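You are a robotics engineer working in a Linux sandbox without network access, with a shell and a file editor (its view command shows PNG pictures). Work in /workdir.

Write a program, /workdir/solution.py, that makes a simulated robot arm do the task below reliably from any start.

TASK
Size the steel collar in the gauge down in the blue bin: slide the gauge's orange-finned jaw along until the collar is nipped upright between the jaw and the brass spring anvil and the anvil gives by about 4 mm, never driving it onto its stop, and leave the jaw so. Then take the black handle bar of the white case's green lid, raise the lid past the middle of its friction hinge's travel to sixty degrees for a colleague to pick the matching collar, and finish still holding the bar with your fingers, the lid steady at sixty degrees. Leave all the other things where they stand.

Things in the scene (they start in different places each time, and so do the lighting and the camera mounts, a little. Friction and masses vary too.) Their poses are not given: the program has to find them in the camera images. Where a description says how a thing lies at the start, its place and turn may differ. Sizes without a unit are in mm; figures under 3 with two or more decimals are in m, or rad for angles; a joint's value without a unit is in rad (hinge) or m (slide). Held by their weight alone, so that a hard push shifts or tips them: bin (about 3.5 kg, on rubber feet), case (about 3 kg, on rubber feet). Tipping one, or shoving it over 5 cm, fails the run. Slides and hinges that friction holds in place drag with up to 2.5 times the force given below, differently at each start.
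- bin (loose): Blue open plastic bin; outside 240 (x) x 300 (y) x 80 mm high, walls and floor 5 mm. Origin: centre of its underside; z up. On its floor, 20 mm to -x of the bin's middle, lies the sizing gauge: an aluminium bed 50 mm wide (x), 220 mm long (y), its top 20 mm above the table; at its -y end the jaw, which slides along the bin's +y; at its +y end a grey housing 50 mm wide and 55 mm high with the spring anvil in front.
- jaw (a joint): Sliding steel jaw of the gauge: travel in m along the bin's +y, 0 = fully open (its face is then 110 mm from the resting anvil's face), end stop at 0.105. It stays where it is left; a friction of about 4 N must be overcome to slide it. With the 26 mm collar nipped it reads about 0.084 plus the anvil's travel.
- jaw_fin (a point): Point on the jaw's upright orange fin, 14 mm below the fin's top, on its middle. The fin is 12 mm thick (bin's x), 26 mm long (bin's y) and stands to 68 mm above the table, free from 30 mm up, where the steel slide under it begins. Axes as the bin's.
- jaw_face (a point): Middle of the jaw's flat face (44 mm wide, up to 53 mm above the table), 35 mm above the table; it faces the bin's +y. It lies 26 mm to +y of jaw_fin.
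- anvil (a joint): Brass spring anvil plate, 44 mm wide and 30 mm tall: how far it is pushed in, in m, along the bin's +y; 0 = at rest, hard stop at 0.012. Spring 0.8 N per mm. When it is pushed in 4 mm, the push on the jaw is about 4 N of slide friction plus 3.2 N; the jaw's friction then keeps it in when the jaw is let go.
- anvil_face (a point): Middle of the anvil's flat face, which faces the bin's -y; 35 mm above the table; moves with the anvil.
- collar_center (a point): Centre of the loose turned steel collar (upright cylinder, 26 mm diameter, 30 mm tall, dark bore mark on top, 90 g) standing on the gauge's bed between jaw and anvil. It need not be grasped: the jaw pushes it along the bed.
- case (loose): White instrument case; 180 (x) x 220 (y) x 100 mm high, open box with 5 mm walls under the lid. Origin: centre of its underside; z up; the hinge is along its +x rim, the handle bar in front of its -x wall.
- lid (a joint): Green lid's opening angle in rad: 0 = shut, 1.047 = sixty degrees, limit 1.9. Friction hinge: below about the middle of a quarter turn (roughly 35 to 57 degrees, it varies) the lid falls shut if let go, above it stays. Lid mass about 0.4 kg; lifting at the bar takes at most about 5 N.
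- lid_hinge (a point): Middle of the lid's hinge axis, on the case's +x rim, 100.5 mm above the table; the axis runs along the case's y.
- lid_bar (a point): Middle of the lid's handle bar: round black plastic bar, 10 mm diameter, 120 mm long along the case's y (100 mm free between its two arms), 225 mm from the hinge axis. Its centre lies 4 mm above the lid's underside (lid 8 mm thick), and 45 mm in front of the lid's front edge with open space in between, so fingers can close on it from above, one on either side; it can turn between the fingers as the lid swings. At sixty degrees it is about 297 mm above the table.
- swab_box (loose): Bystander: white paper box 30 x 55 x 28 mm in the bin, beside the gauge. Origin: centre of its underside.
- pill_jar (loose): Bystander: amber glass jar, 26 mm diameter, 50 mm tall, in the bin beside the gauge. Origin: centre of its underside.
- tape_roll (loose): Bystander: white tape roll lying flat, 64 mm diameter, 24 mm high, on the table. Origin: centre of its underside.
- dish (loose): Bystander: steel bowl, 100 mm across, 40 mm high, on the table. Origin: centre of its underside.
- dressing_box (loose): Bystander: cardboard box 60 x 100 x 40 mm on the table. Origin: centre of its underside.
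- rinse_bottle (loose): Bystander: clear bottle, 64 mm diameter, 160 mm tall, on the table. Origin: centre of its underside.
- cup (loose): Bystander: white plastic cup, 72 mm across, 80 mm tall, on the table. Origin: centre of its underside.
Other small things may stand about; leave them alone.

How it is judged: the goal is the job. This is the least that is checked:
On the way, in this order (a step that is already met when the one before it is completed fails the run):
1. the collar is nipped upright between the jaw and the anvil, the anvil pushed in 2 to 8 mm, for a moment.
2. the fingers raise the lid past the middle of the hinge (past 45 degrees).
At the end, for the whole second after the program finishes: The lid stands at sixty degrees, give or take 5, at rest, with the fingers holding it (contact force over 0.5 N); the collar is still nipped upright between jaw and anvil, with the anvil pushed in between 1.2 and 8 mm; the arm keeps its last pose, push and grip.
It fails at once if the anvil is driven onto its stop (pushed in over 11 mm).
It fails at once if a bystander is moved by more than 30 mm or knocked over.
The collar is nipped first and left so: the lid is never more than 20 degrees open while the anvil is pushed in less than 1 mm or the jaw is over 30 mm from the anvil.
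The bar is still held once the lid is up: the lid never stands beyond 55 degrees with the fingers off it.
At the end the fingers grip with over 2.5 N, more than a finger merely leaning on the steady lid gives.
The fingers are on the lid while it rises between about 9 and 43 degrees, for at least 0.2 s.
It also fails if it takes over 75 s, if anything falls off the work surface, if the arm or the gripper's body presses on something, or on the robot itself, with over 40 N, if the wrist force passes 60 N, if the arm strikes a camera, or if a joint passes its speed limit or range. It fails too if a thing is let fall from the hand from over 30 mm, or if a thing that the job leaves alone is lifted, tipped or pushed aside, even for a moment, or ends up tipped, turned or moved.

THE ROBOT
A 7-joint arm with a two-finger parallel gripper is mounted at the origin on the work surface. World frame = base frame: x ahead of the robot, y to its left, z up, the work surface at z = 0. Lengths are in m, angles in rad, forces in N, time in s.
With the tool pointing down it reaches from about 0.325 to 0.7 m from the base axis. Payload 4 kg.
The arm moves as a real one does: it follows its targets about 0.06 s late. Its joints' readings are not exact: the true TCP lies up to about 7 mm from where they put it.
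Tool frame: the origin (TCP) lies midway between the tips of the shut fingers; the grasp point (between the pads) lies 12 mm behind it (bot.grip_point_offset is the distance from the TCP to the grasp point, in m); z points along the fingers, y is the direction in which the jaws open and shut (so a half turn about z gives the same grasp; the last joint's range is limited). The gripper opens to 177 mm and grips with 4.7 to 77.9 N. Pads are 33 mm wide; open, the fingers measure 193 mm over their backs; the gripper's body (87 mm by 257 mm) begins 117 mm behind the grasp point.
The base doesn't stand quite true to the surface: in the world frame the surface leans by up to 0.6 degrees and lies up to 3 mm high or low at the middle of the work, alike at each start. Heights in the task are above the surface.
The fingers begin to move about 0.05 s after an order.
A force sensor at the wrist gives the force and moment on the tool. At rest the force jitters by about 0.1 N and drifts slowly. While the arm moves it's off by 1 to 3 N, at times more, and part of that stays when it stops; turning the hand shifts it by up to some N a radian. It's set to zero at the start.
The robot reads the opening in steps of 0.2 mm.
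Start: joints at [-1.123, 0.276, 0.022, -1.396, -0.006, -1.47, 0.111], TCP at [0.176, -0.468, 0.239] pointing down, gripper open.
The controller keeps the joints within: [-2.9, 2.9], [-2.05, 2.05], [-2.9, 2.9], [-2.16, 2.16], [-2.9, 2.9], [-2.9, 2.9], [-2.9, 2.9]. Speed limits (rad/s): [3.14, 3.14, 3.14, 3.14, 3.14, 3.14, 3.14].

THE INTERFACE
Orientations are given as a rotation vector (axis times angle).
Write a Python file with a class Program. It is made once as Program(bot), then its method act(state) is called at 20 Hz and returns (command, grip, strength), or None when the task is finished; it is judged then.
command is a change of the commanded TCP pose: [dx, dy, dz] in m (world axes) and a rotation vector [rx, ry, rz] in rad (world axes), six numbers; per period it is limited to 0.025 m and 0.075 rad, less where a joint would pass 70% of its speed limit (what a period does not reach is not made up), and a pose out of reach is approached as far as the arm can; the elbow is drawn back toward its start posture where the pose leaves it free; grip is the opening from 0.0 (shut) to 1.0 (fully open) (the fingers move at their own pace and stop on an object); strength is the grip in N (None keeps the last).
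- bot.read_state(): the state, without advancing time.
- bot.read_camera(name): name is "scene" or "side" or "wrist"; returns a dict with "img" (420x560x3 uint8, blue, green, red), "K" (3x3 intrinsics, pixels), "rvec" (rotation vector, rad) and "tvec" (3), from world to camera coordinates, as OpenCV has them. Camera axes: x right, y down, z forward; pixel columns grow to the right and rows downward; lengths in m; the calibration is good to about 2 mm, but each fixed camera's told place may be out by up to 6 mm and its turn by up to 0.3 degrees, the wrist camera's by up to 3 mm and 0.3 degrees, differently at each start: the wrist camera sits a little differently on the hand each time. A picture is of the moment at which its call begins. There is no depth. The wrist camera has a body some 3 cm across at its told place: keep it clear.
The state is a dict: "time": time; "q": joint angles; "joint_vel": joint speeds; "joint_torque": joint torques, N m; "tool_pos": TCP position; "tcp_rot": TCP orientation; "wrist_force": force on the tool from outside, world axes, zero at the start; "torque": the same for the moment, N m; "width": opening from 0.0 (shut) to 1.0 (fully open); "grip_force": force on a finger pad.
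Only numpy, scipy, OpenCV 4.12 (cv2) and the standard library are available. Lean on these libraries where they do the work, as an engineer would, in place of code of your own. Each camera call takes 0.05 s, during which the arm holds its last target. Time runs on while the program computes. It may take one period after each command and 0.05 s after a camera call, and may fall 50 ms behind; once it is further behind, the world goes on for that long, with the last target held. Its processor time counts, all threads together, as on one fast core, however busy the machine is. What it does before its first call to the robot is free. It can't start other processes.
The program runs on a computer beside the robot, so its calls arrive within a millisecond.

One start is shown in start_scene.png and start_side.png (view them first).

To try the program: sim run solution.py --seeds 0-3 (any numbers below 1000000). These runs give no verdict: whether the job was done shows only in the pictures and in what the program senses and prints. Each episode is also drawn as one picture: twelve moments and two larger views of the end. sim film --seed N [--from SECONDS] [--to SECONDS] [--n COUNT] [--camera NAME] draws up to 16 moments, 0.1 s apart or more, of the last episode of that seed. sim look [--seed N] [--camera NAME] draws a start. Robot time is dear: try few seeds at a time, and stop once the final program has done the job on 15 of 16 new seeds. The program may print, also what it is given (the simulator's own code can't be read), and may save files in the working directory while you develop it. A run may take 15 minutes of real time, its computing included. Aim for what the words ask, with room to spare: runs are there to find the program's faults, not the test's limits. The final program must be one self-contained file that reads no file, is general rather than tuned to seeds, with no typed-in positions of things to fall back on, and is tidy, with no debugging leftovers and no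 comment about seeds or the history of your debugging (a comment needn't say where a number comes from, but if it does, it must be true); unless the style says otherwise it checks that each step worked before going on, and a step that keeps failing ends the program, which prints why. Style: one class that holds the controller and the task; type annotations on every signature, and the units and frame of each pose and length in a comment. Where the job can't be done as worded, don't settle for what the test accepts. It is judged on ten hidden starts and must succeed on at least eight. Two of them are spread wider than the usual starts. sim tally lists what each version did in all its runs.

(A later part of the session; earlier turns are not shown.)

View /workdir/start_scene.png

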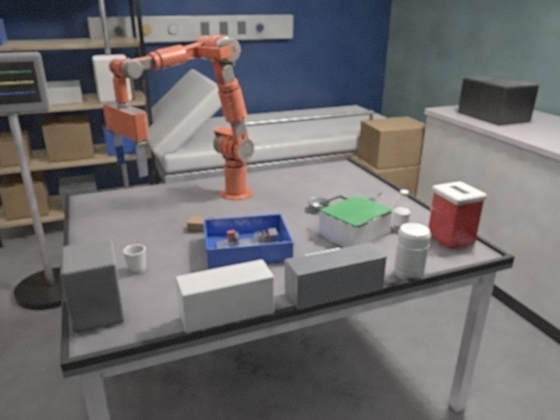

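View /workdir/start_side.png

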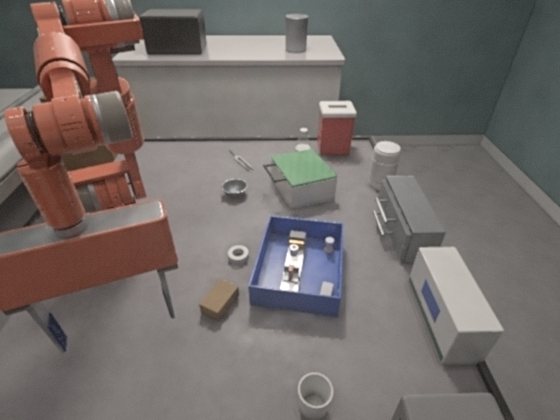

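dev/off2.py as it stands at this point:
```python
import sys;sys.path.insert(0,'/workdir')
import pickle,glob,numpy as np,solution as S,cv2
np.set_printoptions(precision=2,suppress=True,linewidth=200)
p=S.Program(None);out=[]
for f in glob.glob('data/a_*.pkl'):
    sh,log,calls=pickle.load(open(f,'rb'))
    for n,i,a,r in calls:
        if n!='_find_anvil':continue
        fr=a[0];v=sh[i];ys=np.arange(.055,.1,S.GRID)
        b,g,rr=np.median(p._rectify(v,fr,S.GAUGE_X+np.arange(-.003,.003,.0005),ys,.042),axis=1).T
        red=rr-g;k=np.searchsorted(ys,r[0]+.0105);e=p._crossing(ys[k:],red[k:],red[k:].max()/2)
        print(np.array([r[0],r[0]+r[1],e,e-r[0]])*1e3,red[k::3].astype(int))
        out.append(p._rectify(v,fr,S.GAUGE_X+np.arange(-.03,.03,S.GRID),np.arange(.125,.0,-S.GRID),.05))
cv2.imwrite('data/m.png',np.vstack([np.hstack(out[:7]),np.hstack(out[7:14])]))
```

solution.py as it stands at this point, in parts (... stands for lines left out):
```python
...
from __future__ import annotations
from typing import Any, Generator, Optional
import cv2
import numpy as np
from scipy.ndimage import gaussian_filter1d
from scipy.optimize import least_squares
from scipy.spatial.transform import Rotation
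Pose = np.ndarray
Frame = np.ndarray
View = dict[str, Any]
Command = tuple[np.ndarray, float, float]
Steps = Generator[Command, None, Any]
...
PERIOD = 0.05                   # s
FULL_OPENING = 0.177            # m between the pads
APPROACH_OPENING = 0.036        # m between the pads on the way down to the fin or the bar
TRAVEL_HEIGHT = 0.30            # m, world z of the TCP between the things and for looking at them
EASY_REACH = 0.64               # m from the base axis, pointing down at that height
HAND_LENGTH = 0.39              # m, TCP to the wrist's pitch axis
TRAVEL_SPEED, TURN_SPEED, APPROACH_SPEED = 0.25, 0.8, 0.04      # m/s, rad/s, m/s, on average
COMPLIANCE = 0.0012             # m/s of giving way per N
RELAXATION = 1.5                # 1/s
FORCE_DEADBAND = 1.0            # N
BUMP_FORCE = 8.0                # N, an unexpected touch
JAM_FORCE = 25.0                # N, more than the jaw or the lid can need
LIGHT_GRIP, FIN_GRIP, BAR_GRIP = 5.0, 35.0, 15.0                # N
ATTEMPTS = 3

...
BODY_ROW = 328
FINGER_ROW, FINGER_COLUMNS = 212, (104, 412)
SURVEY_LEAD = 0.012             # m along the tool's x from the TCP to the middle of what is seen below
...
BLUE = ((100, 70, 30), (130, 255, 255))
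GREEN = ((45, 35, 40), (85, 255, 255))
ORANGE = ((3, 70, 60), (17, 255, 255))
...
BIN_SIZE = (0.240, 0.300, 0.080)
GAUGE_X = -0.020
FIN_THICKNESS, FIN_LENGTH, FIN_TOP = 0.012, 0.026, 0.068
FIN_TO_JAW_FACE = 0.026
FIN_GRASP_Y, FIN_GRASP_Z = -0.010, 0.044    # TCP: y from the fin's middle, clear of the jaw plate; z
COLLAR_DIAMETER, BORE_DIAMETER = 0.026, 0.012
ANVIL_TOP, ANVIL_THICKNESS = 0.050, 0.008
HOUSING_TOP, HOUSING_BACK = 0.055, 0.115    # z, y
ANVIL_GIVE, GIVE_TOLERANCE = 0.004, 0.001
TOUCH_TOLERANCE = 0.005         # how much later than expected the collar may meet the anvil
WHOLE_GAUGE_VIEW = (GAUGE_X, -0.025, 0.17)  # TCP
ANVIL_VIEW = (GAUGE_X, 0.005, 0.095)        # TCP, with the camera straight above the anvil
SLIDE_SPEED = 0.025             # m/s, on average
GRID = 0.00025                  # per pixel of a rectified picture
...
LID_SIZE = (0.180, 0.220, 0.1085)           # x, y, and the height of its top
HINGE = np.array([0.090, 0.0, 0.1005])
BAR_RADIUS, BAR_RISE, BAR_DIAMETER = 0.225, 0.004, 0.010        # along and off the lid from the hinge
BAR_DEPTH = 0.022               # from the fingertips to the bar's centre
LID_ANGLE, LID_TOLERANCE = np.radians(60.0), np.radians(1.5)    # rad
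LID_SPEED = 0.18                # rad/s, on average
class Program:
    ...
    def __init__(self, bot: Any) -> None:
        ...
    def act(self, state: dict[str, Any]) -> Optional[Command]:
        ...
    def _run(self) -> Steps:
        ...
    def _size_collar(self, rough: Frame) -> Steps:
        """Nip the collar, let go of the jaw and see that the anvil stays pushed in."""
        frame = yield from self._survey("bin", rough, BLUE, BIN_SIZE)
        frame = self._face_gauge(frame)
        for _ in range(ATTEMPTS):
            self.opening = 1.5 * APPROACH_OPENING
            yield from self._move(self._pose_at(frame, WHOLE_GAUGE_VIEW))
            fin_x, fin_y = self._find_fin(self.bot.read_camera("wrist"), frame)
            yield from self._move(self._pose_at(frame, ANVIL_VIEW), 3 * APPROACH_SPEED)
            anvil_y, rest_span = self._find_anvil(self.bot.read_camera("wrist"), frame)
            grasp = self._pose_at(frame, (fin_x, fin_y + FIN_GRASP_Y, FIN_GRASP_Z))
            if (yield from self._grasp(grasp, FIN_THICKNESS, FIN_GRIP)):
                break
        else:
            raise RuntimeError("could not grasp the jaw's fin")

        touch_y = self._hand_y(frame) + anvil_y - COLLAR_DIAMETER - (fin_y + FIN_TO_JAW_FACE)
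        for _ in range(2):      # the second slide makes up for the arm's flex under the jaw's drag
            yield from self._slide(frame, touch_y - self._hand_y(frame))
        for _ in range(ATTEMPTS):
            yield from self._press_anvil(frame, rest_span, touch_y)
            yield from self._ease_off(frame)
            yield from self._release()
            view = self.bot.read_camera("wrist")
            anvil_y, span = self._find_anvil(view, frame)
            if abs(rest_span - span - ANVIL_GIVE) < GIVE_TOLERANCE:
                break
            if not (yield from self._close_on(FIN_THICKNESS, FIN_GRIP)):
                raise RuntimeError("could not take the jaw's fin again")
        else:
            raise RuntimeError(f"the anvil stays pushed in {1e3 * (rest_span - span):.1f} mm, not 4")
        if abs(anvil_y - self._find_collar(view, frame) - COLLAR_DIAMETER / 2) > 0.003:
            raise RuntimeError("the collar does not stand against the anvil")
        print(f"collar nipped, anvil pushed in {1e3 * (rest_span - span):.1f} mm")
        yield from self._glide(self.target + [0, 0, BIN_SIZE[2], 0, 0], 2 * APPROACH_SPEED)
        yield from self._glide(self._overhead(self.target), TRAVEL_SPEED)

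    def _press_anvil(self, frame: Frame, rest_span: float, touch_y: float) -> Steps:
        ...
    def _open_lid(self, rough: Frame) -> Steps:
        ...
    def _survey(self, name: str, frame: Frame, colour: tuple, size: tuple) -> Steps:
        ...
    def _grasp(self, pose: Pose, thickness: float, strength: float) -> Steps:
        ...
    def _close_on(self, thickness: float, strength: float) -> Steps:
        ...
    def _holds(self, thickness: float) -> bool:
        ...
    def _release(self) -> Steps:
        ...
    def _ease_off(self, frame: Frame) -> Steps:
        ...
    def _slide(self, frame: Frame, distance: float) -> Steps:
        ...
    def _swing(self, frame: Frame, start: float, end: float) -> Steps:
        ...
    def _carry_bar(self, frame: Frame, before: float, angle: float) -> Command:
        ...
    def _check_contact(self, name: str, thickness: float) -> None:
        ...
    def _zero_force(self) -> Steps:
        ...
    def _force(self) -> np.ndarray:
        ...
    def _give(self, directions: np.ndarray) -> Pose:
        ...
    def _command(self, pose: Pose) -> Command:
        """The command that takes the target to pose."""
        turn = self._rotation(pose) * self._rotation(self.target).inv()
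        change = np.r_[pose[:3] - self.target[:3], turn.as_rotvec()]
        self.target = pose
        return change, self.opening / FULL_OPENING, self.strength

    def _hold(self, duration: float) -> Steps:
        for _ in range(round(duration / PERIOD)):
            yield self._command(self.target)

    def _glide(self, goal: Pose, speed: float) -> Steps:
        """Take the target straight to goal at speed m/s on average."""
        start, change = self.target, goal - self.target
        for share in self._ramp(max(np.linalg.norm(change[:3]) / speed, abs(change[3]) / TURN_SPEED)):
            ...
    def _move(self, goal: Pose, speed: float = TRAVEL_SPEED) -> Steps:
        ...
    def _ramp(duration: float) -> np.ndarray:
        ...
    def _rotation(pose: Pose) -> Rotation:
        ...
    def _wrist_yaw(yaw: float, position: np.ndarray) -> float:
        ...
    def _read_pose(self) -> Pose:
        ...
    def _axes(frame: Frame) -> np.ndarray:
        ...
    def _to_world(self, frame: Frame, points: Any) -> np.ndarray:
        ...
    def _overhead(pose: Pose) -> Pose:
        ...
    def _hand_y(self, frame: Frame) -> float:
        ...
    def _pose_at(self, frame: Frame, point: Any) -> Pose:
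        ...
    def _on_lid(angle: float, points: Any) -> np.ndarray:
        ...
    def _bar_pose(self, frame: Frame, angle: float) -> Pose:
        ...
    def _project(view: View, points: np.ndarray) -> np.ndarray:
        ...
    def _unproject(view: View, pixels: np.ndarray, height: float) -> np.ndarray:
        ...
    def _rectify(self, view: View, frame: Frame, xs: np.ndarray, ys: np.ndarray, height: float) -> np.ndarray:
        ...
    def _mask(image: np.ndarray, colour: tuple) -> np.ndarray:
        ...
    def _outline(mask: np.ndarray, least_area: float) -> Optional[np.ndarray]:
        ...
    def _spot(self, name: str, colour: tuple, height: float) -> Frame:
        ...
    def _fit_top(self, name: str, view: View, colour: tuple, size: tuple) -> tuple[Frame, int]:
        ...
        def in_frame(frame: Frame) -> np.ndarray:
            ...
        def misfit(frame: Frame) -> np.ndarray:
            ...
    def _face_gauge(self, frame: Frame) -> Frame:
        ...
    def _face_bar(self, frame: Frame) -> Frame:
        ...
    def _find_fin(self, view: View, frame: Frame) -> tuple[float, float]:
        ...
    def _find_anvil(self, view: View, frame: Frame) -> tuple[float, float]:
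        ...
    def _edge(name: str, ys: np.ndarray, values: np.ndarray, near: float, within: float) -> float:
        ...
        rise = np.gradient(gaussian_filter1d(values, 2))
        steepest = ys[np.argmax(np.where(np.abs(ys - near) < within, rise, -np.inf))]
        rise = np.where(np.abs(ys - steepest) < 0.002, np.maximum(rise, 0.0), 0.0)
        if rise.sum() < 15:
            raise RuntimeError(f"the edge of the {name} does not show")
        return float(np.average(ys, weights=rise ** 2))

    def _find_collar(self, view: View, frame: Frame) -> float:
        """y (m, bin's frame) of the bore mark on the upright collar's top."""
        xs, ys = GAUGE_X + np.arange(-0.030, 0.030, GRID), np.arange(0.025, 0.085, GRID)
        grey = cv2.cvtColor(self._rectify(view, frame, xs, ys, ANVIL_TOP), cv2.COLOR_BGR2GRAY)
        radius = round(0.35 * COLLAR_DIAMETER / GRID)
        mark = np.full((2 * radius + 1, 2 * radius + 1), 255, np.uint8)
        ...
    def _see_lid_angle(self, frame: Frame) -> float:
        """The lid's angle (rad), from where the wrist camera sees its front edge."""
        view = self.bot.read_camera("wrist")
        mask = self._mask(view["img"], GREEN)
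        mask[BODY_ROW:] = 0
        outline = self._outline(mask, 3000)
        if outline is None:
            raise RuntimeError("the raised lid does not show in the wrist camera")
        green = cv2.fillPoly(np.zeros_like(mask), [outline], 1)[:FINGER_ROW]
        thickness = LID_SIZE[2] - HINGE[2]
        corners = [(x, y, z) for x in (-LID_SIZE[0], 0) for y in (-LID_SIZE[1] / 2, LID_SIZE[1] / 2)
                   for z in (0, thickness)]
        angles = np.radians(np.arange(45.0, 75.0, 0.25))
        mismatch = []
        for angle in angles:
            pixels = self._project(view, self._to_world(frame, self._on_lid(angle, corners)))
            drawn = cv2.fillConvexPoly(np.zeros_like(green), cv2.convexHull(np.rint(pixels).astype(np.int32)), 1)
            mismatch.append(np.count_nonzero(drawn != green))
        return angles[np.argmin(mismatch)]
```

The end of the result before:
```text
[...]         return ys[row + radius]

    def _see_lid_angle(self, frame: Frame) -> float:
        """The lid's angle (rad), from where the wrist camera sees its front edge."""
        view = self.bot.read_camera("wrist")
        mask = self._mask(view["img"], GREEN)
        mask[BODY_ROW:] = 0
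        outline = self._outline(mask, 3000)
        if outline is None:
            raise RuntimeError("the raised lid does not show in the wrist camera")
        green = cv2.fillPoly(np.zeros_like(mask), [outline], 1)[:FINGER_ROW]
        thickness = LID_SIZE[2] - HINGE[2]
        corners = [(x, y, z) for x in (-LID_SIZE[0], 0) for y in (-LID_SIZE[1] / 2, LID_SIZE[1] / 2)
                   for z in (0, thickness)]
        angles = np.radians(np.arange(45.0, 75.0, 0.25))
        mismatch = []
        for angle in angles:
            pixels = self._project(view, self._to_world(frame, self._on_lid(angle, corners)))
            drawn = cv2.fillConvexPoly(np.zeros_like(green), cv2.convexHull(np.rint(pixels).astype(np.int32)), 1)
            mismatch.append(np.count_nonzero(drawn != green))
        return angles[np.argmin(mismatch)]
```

```bash
cd /workdir; python3 - <<'E'
exec(open('dev/ed.py').read())
rep("from where the wrist camera sees its front edge.","from the outline that the wrist camera sees of it.")
rep("RELAXATION = 1.5                # 1/s","RELAXATION = 1.5                # 1/s, how fast the target relaxes toward the hand")
rep('''    def _hold(self, duration: float) -> Steps:
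''','''    def _hold(self, duration: float) -> Steps:
        """Keep the target for duration s."""
''')
save()
E
cat > dev/mg.py <<'E'
import sys;sys.path.insert(0,'/workdir')
import pickle,glob,numpy as np,solution as S,cv2
p=S.Program(None);sc=[];o=cv2.minMaxLoc
def mm(x): r=o(x);sc.append(r[1]);return r
cv2.minMaxLoc=mm
fin=[];lid=[];br=[];ims=[]
for f in sorted(glob.glob('data/[cde]_*.pkl')):
    sh,log,calls=pickle.load(open(f,'rb'))
    for n,i,a,r in calls:
        if n=='_find_collar':
            p._find_collar(sh[i],a[0]);im=p._rectify(sh[i],a[0],-.02+np.arange(-.03,.03,S.GRID),np.arange(.12,0,-S.GRID),.05);ims.append(im)
            y=[c for c in calls if c[0]=='_find_anvil'][-1][3][0];q=p._rectify(sh[i],a[0],-.02+np.array([-.01,.01]),y+np.array([.003,.005]),.05).mean((0,1));br.append(int(q[2]-q[0]))
        if n=='_find_fin': fin.append(cv2.cvtColor(p._rectify(sh[i],a[0],r[0]+np.array([-.002,.002]),r[1]+np.array([-.008,0]),.068),cv2.COLOR_BGR2HSV).mean((0,1)).round().astype(int).tolist())
        if n=='_fit_top' and a[0]=='lid': lid.append(int(np.percentile(cv2.cvtColor(p._rectify(sh[i],r[0],np.linspace(-.08,.08,30),np.linspace(-.09,.09,30),.108),cv2.COLOR_BGR2HSV)[...,1],3)))
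print(np.round(sc,2),fin,lid,br,sep='\n');ims+=[ims[0]*0]*(16-len(ims));cv2.imwrite('data/m.png',np.vstack([np.hstack(ims[:8]),np.hstack(ims[8:16])]))
E
python3 dev/mg.py; sim run solution.py --seeds 200-207
```

View /workdir/data/m.png

```text
[0.96 0.96 0.97 0.96 0.92 0.97 0.93 0.96 0.95 0.97 0.94 0.97 0.97 0.95
 0.97]
[[8, 123, 248], [8, 110, 231], [10, 119, 243], [11, 126, 244], [8, 120, 254], [9, 113, 248], [11, 107, 255], [10, 118, 254], [9, 124, 254], [8, 94, 253], [9, 125, 237], [9, 126, 253], [10, 124, 255], [9, 126, 248], [10, 126, 255]]
[93, 79, 75, 95, 82, 80, 86, 76, 77, 90, 85, 84, 87, 85, 81, 81, 89]
[99, 91, 97, 88, 86, 94, 84, 89, 106, 84, 100, 101, 99, 91, 97]
seed 200: ran (45.4 s)
  peaks (forces smoothed over 0.04 s; joint_speed as a share of its limit): {'wrist_N': 7.79, 'joint_speed': 0.47}
  printed:
    collar nipped, anvil pushed in 3.7 mm
    lid held at 60.1 degrees by the arm, 59.8 by the camera
seed 201: ran (44.6 s)
  peaks (forces smoothed over 0.04 s; joint_speed as a share of its limit): {'wrist_N': 13.84, 'joint_speed': 0.48}
  printed:
    collar nipped, anvil pushed in 3.8 mm
    lid held at 60.0 degrees by the arm, 59.5 by the camera
seed 202: ran (43.1 s)
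  peaks (forces smoothed over 0.04 s; joint_speed as a share of its limit): {'wrist_N': 7.98, 'joint_speed': 0.39}
  printed:
    collar nipped, anvil pushed in 3.8 mm
    lid held at 60.1 degrees by the arm, 59.3 by the camera
seed 203: ran (44.75 s)
  peaks (forces smoothed over 0.04 s; joint_speed as a share of its limit): {'wrist_N': 14.21, 'joint_speed': 0.45}
  printed:
    collar nipped, anvil pushed in 4.1 mm
    lid held at 60.0 degrees by the arm, 59.5 by the camera
seed 204: ran (45.5 s)
  peaks (forces smoothed over 0.04 s; joint_speed as a share of its limit): {'wrist_N': 12.41, 'joint_speed': 0.46}
  printed:
    collar nipped, anvil pushed in 3.9 mm
    lid held at 60.2 degrees by the arm, 60.3 by the camera
seed 205: ran (42.85 s)
  peaks (forces smoothed over 0.04 s; joint_speed as a share of its limit): {'wrist_N': 9.53, 'joint_speed': 0.48}
  printed:
    collar nipped, anvil pushed in 4.0 mm
    lid held at 60.4 degrees by the arm, 60.5 by the camera
seed 206: ran (45.3 s)
  peaks (forces smoothed over 0.04 s; joint_speed as a share of its limit): {'wrist_N': 13.34, 'joint_speed': 0.49}
  printed:
    collar nipped, anvil pushed in 3.9 mm
    lid held at 60.0 degrees by the arm, 59.5 by the camera
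seed 207: ran (42.8 s)
  peaks (forces smoothed over 0.04 s; joint_speed as a share of its limit): {'wrist_N': 13.36, 'joint_speed': 0.51}
  printed:
    collar nipped, anvil pushed in 3.9 mm
    lid held at 60.3 degrees by the arm, 60.5 by the camera
seed 200 drawn, picture: /workdir/pics/film_31_200.png
seed 201 drawn, picture: /workdir/pics/film_31_201.png
seed 202 drawn, picture: /workdir/pics/film_31_202.png
seed 203 drawn, picture: /workdir/pics/film_31_203.png
seed 204 drawn, picture: /workdir/pics/film_31_204.png
seed 205 drawn, picture: /workdir/pics/film_31_205.png
seed 206 drawn, picture: /workdir/pics/film_31_206.png
seed 207 drawn, picture: /workdir/pics/film_31_207.png
8 run
```

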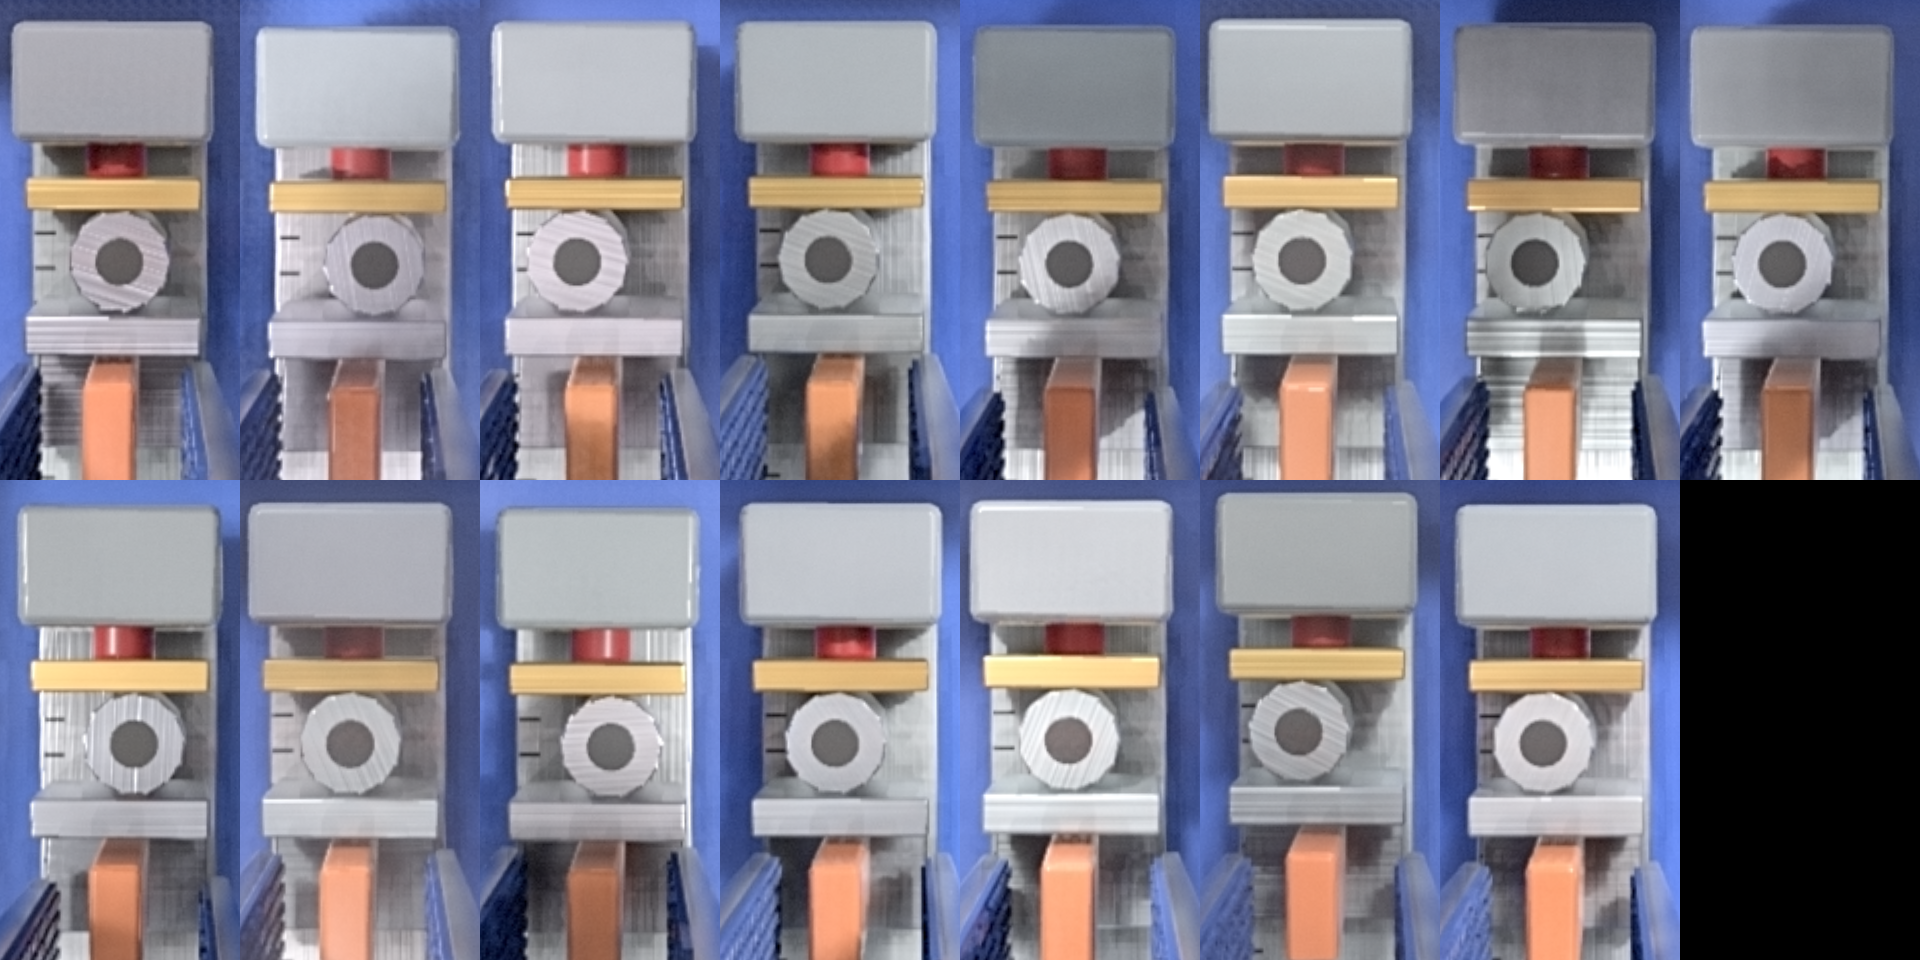

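```bash
cd /workdir; sim run solution.py --seeds 208-215 | grep -v drawn; sim tally | tail -30; python3 -c "
import cv2,glob,numpy as np
f=sorted(glob.glob('pics/film_*_2[01][0-9].png'),key=lambda s:s[-7:]);print(len(f))
im=[cv2.resize(cv2.imread(x)[675:],(660,248),interpolation=cv2.INTER_AREA) for x in f];im+=[im[0]*0]*2
cv2.imwrite('data/m.png',np.vstack([np.hstack(im[i:i+3]) for i in range(0,18,3)]))"
```

View /workdir/data/m.png

```text
seed 208: ran (45.6 s)
  peaks (forces smoothed over 0.04 s; joint_speed as a share of its limit): {'wrist_N': 13.46, 'joint_speed': 0.46}
  printed:
    collar nipped, anvil pushed in 3.7 mm
    lid held at 59.7 degrees by the arm, 58.8 by the camera
seed 209: ran (43.75 s)
  peaks (forces smoothed over 0.04 s; joint_speed as a share of its limit): {'wrist_N': 11.05, 'joint_speed': 0.43}
  printed:
    collar nipped, anvil pushed in 3.7 mm
    lid held at 60.2 degrees by the arm, 60.3 by the camera
seed 210: ran (45.55 s)
  peaks (forces smoothed over 0.04 s; joint_speed as a share of its limit): {'wrist_N': 12.24, 'joint_speed': 0.5}
  printed:
    collar nipped, anvil pushed in 4.0 mm
    lid held at 60.0 degrees by the arm, 60.0 by the camera
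seed 211: ran (43.5 s)
  peaks (forces smoothed over 0.04 s; joint_speed as a share of its limit): {'wrist_N': 10.8, 'joint_speed': 0.46}
  printed:
    collar nipped, anvil pushed in 3.8 mm
    lid held at 60.3 degrees by the arm, 60.3 by the camera
seed 212: ran (42.25 s)
  peaks (forces smoothed over 0.04 s; joint_speed as a share of its limit): {'wrist_N': 9.08, 'joint_speed': 0.42}
  printed:
    collar nipped, anvil pushed in 3.7 mm
    lid held at 60.4 degrees by the arm, 60.5 by the camera
seed 213: ran (28.05 s)
  peaks (forces smoothed over 0.04 s; joint_speed as a share of its limit): {'wrist_N': 12.42, 'joint_speed': 0.32}
  printed:
    stopped at 26.7 s: the anvil does not give where the collar should reach it
seed 214: ran (44.8 s)
  peaks (forces smoothed over 0.04 s; joint_speed as a share of its limit): {'wrist_N': 13.06, 'joint_speed': 0.45}
  printed:
    collar nipped, anvil pushed in 3.9 mm
    lid held at 60.0 degrees by the arm, 59.5 by the camera
seed 215: ran (46.25 s)
  peaks (forces smoothed over 0.04 s; joint_speed as a share of its limit): {'wrist_N': 11.48, 'joint_speed': 0.49}
  printed:
    collar nipped, anvil pushed in 3.9 mm
    lid held at 60.0 degrees by the arm, 59.8 by the camera
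8 run
version 1, dev/p0.py: 1 runs, on seeds 0; peak wrist force 0 N, highest fall 0 mm, largest shift of a thing to be left alone 0 mm
version 2, dev/p1.py: 2 runs, on seeds 3-4; peak wrist force 4 N, highest fall 0 mm, largest shift of a thing to be left alone 0 mm
version 3, dev/w.py: 2 runs, on seeds 3-4; peak wrist force 7 N, highest fall 0 mm, largest shift of a thing to be left alone 0 mm
version 4, dev/w.py: 2 runs, on seeds 3-4; peak wrist force 9 N, highest fall 0 mm, largest shift of a thing to be left alone 0 mm
version 5, dev/w.py: 4 runs, on seeds 4-7; peak wrist force 12 N, highest fall 0 mm, largest shift of a thing to be left alone 0 mm
version 6, dev/w.py: 6 runs, on seeds 8-13; peak wrist force 13 N, highest fall 0 mm, largest shift of a thing to be left alone 0 mm
version 7, dev/w.py: 4 runs, on seeds 114,130,137-138; peak wrist force 11 N, highest fall 0 mm, largest shift of a thing to be left alone 0 mm
version 8, dev/w.py: 1 runs, on seeds 151; peak wrist force 9 N, highest fall 0 mm, largest shift of a thing to be left alone 0 mm
version 9, dev/w.py: 1 runs, on seeds 151; peak wrist force 8 N, highest fall 0 mm, largest shift of a thing to be left alone 0 mm
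version 10, solution.py as it stands: 16 runs, on seeds 200-215; peak wrist force 14 N, highest fall 0 mm, largest shift of a thing to be left alone 3 mm
16
```

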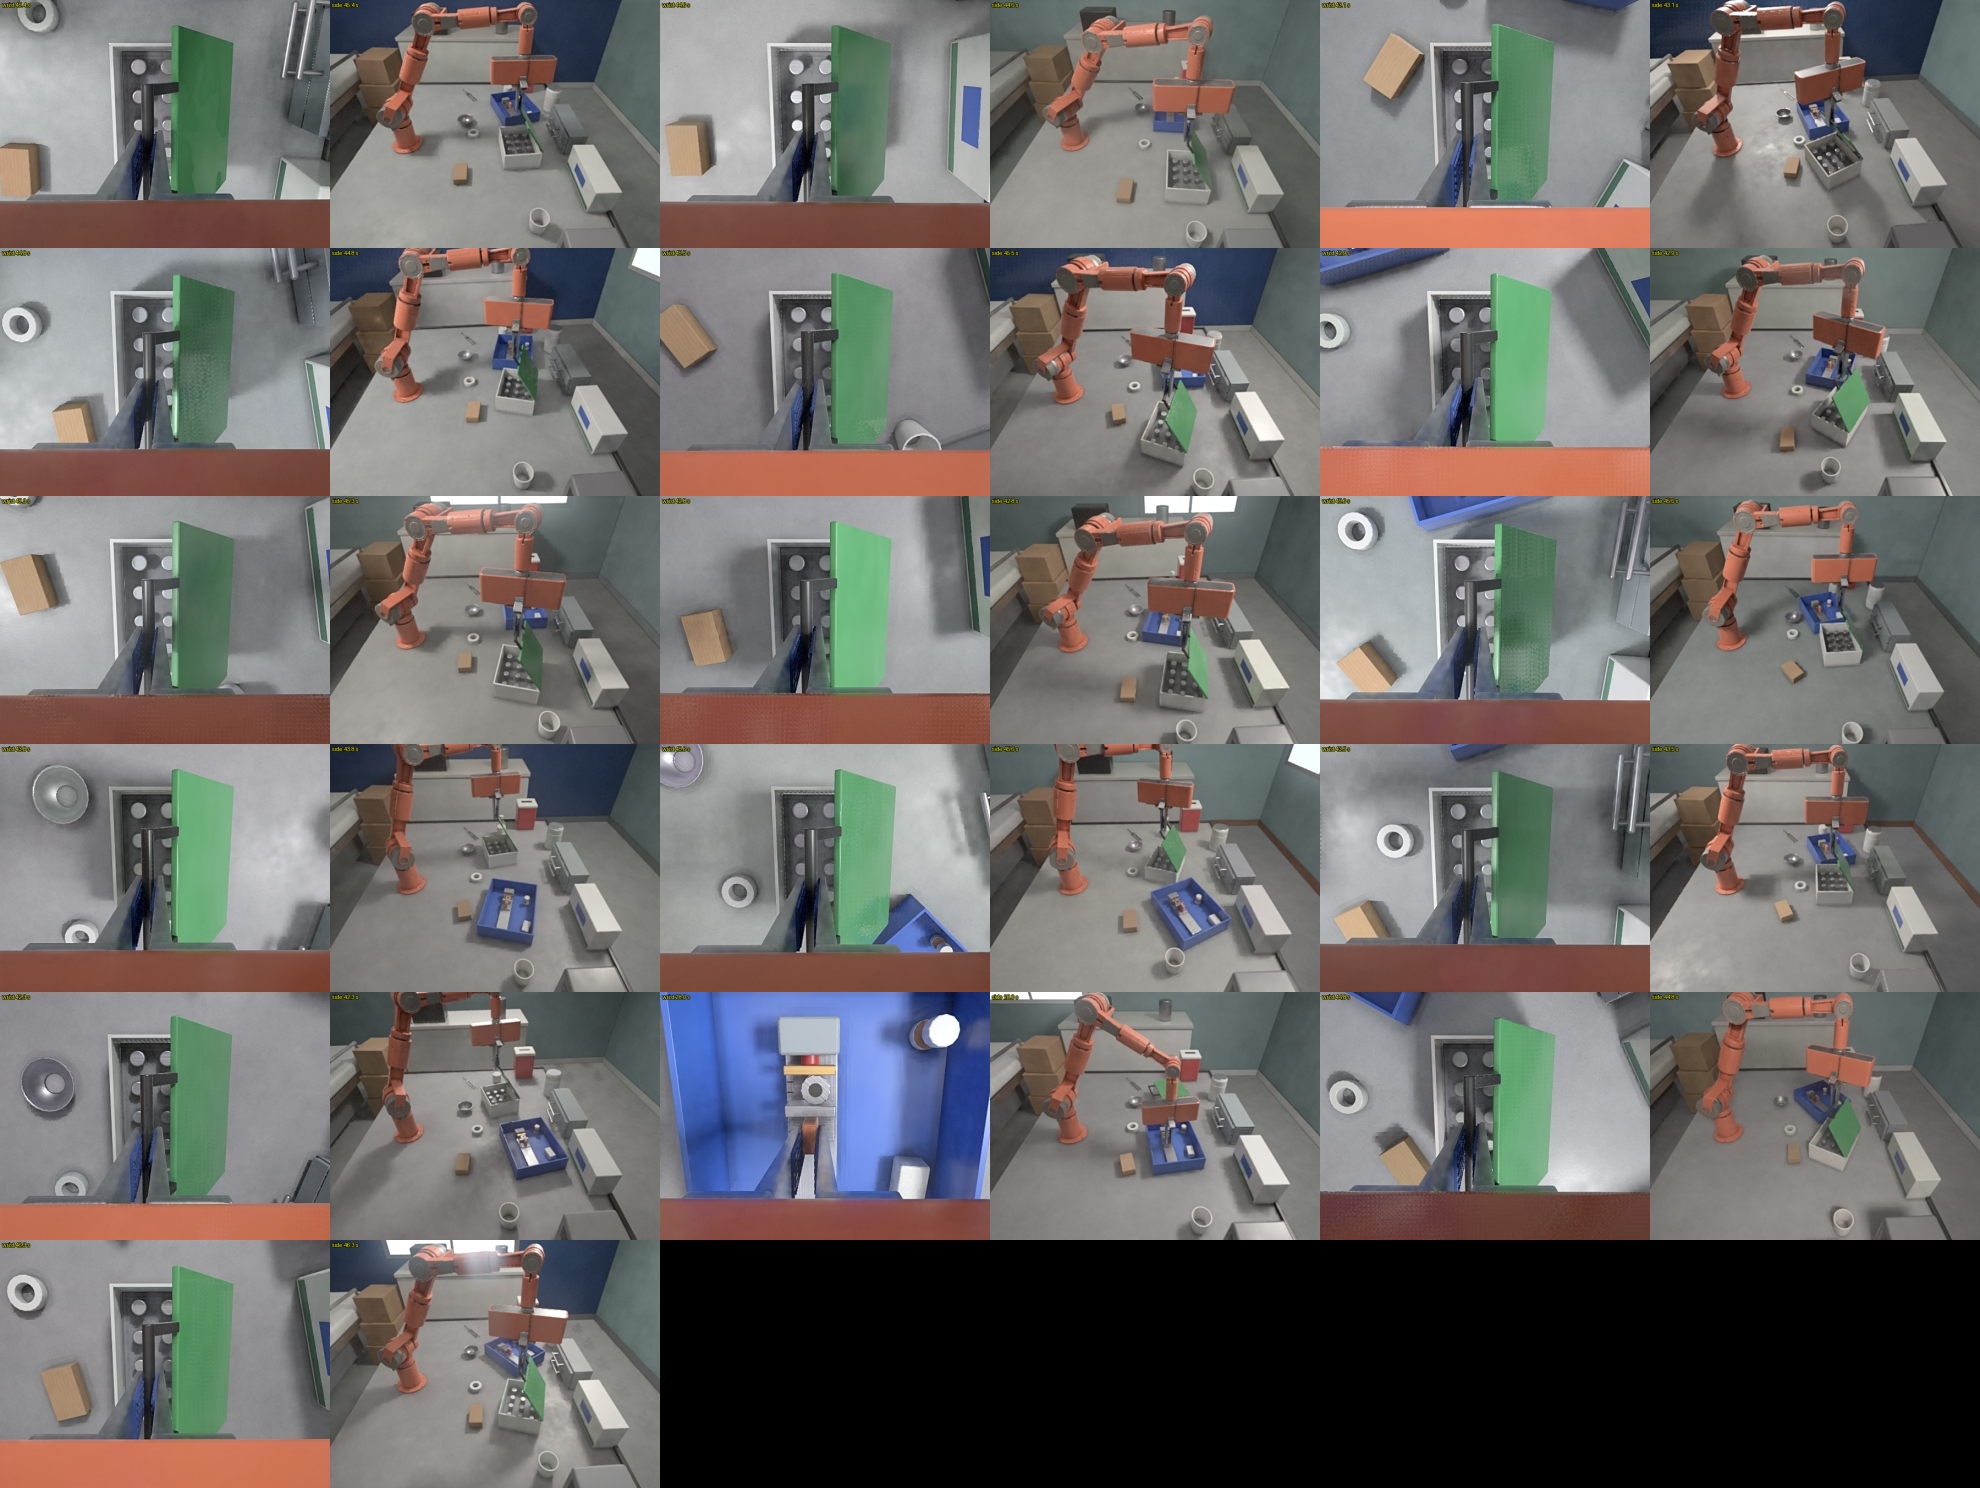

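```bash
cd /workdir; sim film --seed 213 --from 12 --to 27 --n 16 --camera wrist;  sim film --seed 213 --from 12 --to 27 --n 2 --camera side
```

```text
picture: /workdir/pics/part_0_213.png
picture: /workdir/pics/part_1_213.png
```

View /workdir/pics/part_0_213.png

View /workdir/pics/part_1_213.png

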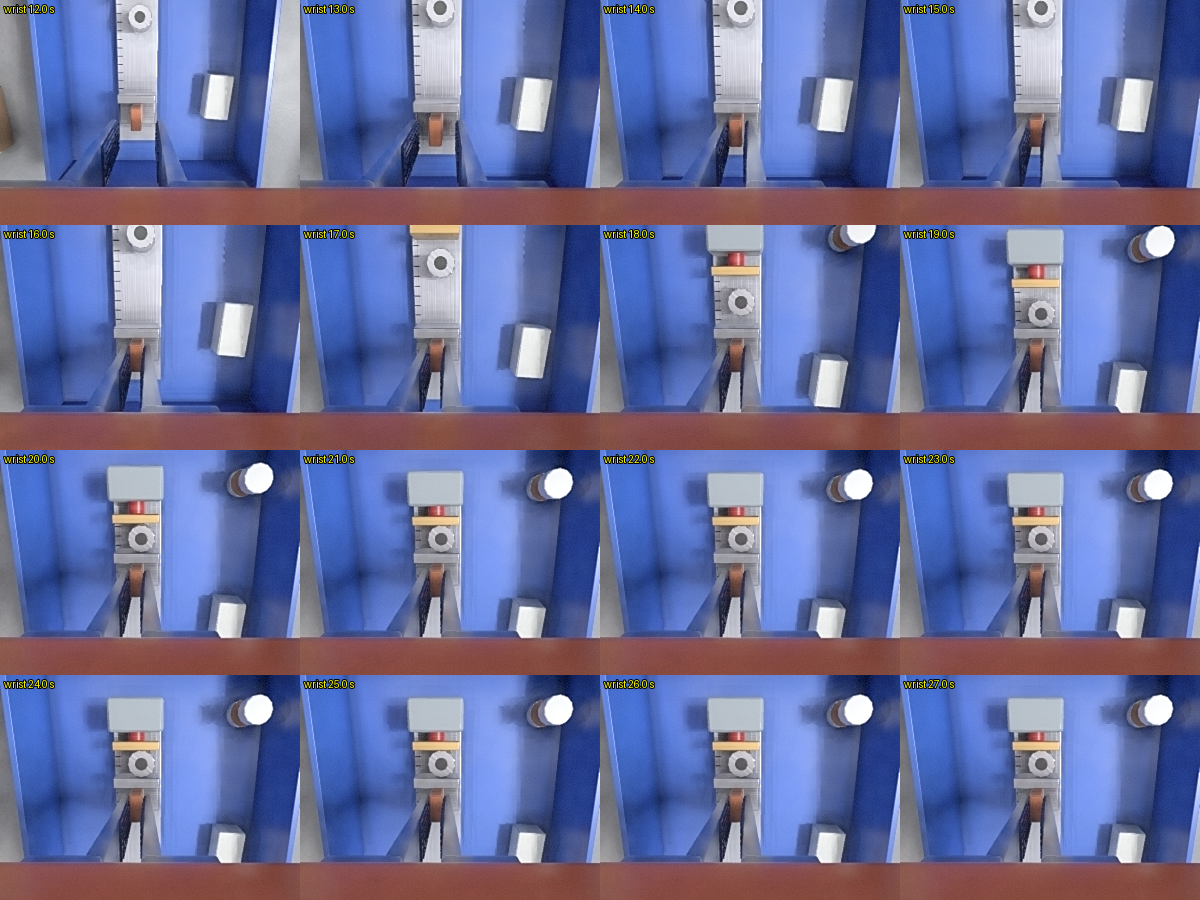

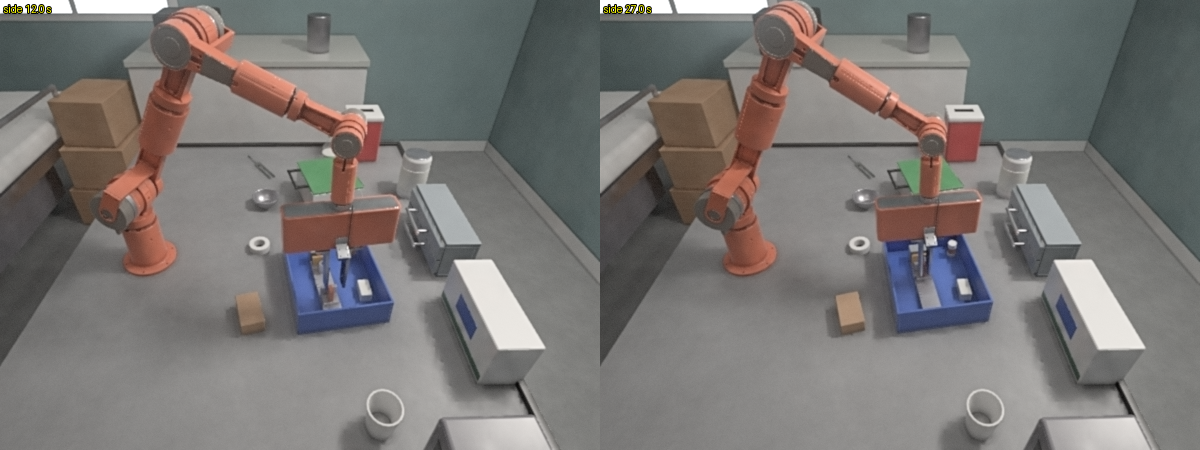

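```bash
cd /workdir; python3 -c "
import cv2,numpy as np
im=cv2.imread('pics/part_1_213.png',0).astype(np.float32);a,b=im[:,:600],im[:,600:]
for n,(x0,y0,x1,y1) in dict(bin_front=(285,312,400,342),box=(228,285,272,340),cup=(360,385,410,445)).items():
    w=np.eye(2,3,dtype=np.float32);w[:,2]=x0,y0
    _,w=cv2.findTransformECC(a[y0:y1,x0:x1],b,w,cv2.MOTION_TRANSLATION);print(n,(w[:,2]-[x0,y0]).round(2),'px')"; grep -nE "seed|debug|open\(" solution.py; wc -l solution.py
```

```text
bin_front [-0.56 -0.91] px
box [-1.08  0.05] px
cup [ 0.02 -0.02] px
561 solution.py
```

```bash
cd /workdir; python3 -c "
import cv2,numpy as np
im=cv2.imread('pics/part_1_213.png');a,b=im[:,:600],im[:,600:]
for x in(a,b):
    c=x[280:345,222:280].astype(float);m=np.clip(c[...,2]-c[...,0]-15,0,20);yy,xx=np.mgrid[:65,:58];print('box colour centroid',(m*xx).sum()/m.sum(),(m*yy).sum()/m.sum())
d=np.clip(128+3*(b.astype(int)-a),0,255).astype(np.uint8)
cv2.imwrite('data/m.png',cv2.resize(np.hstack([x[230:350,220:410] for x in(a,b,d)]),None,fx=3,fy=3,interpolation=cv2.INTER_CUBIC))"
```

View /workdir/data/m.png

```text
box colour centroid 27.556158282418775 31.258322389082394
box colour centroid 27.655545880047892 31.318602372918253
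```

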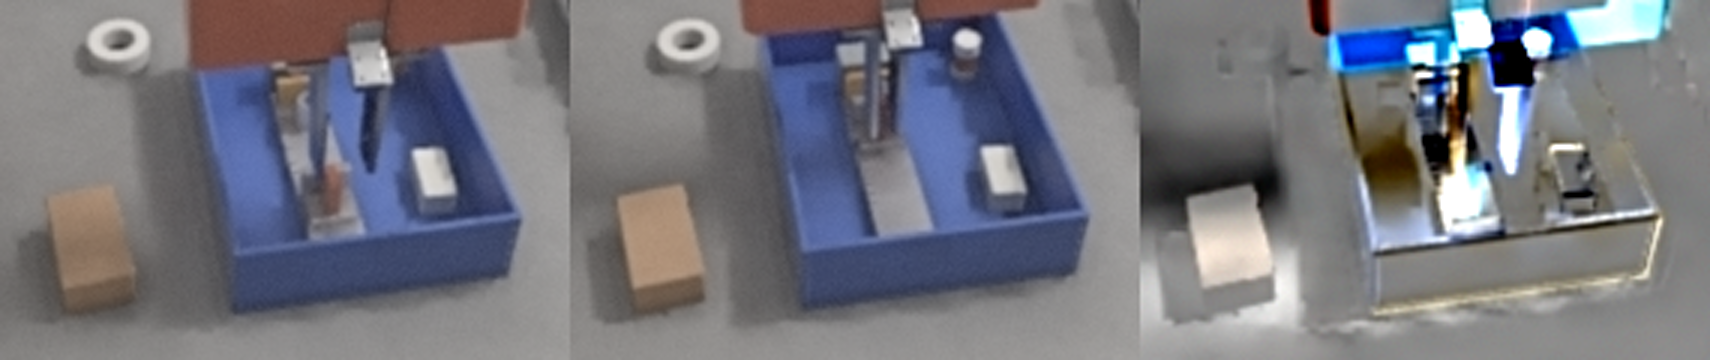

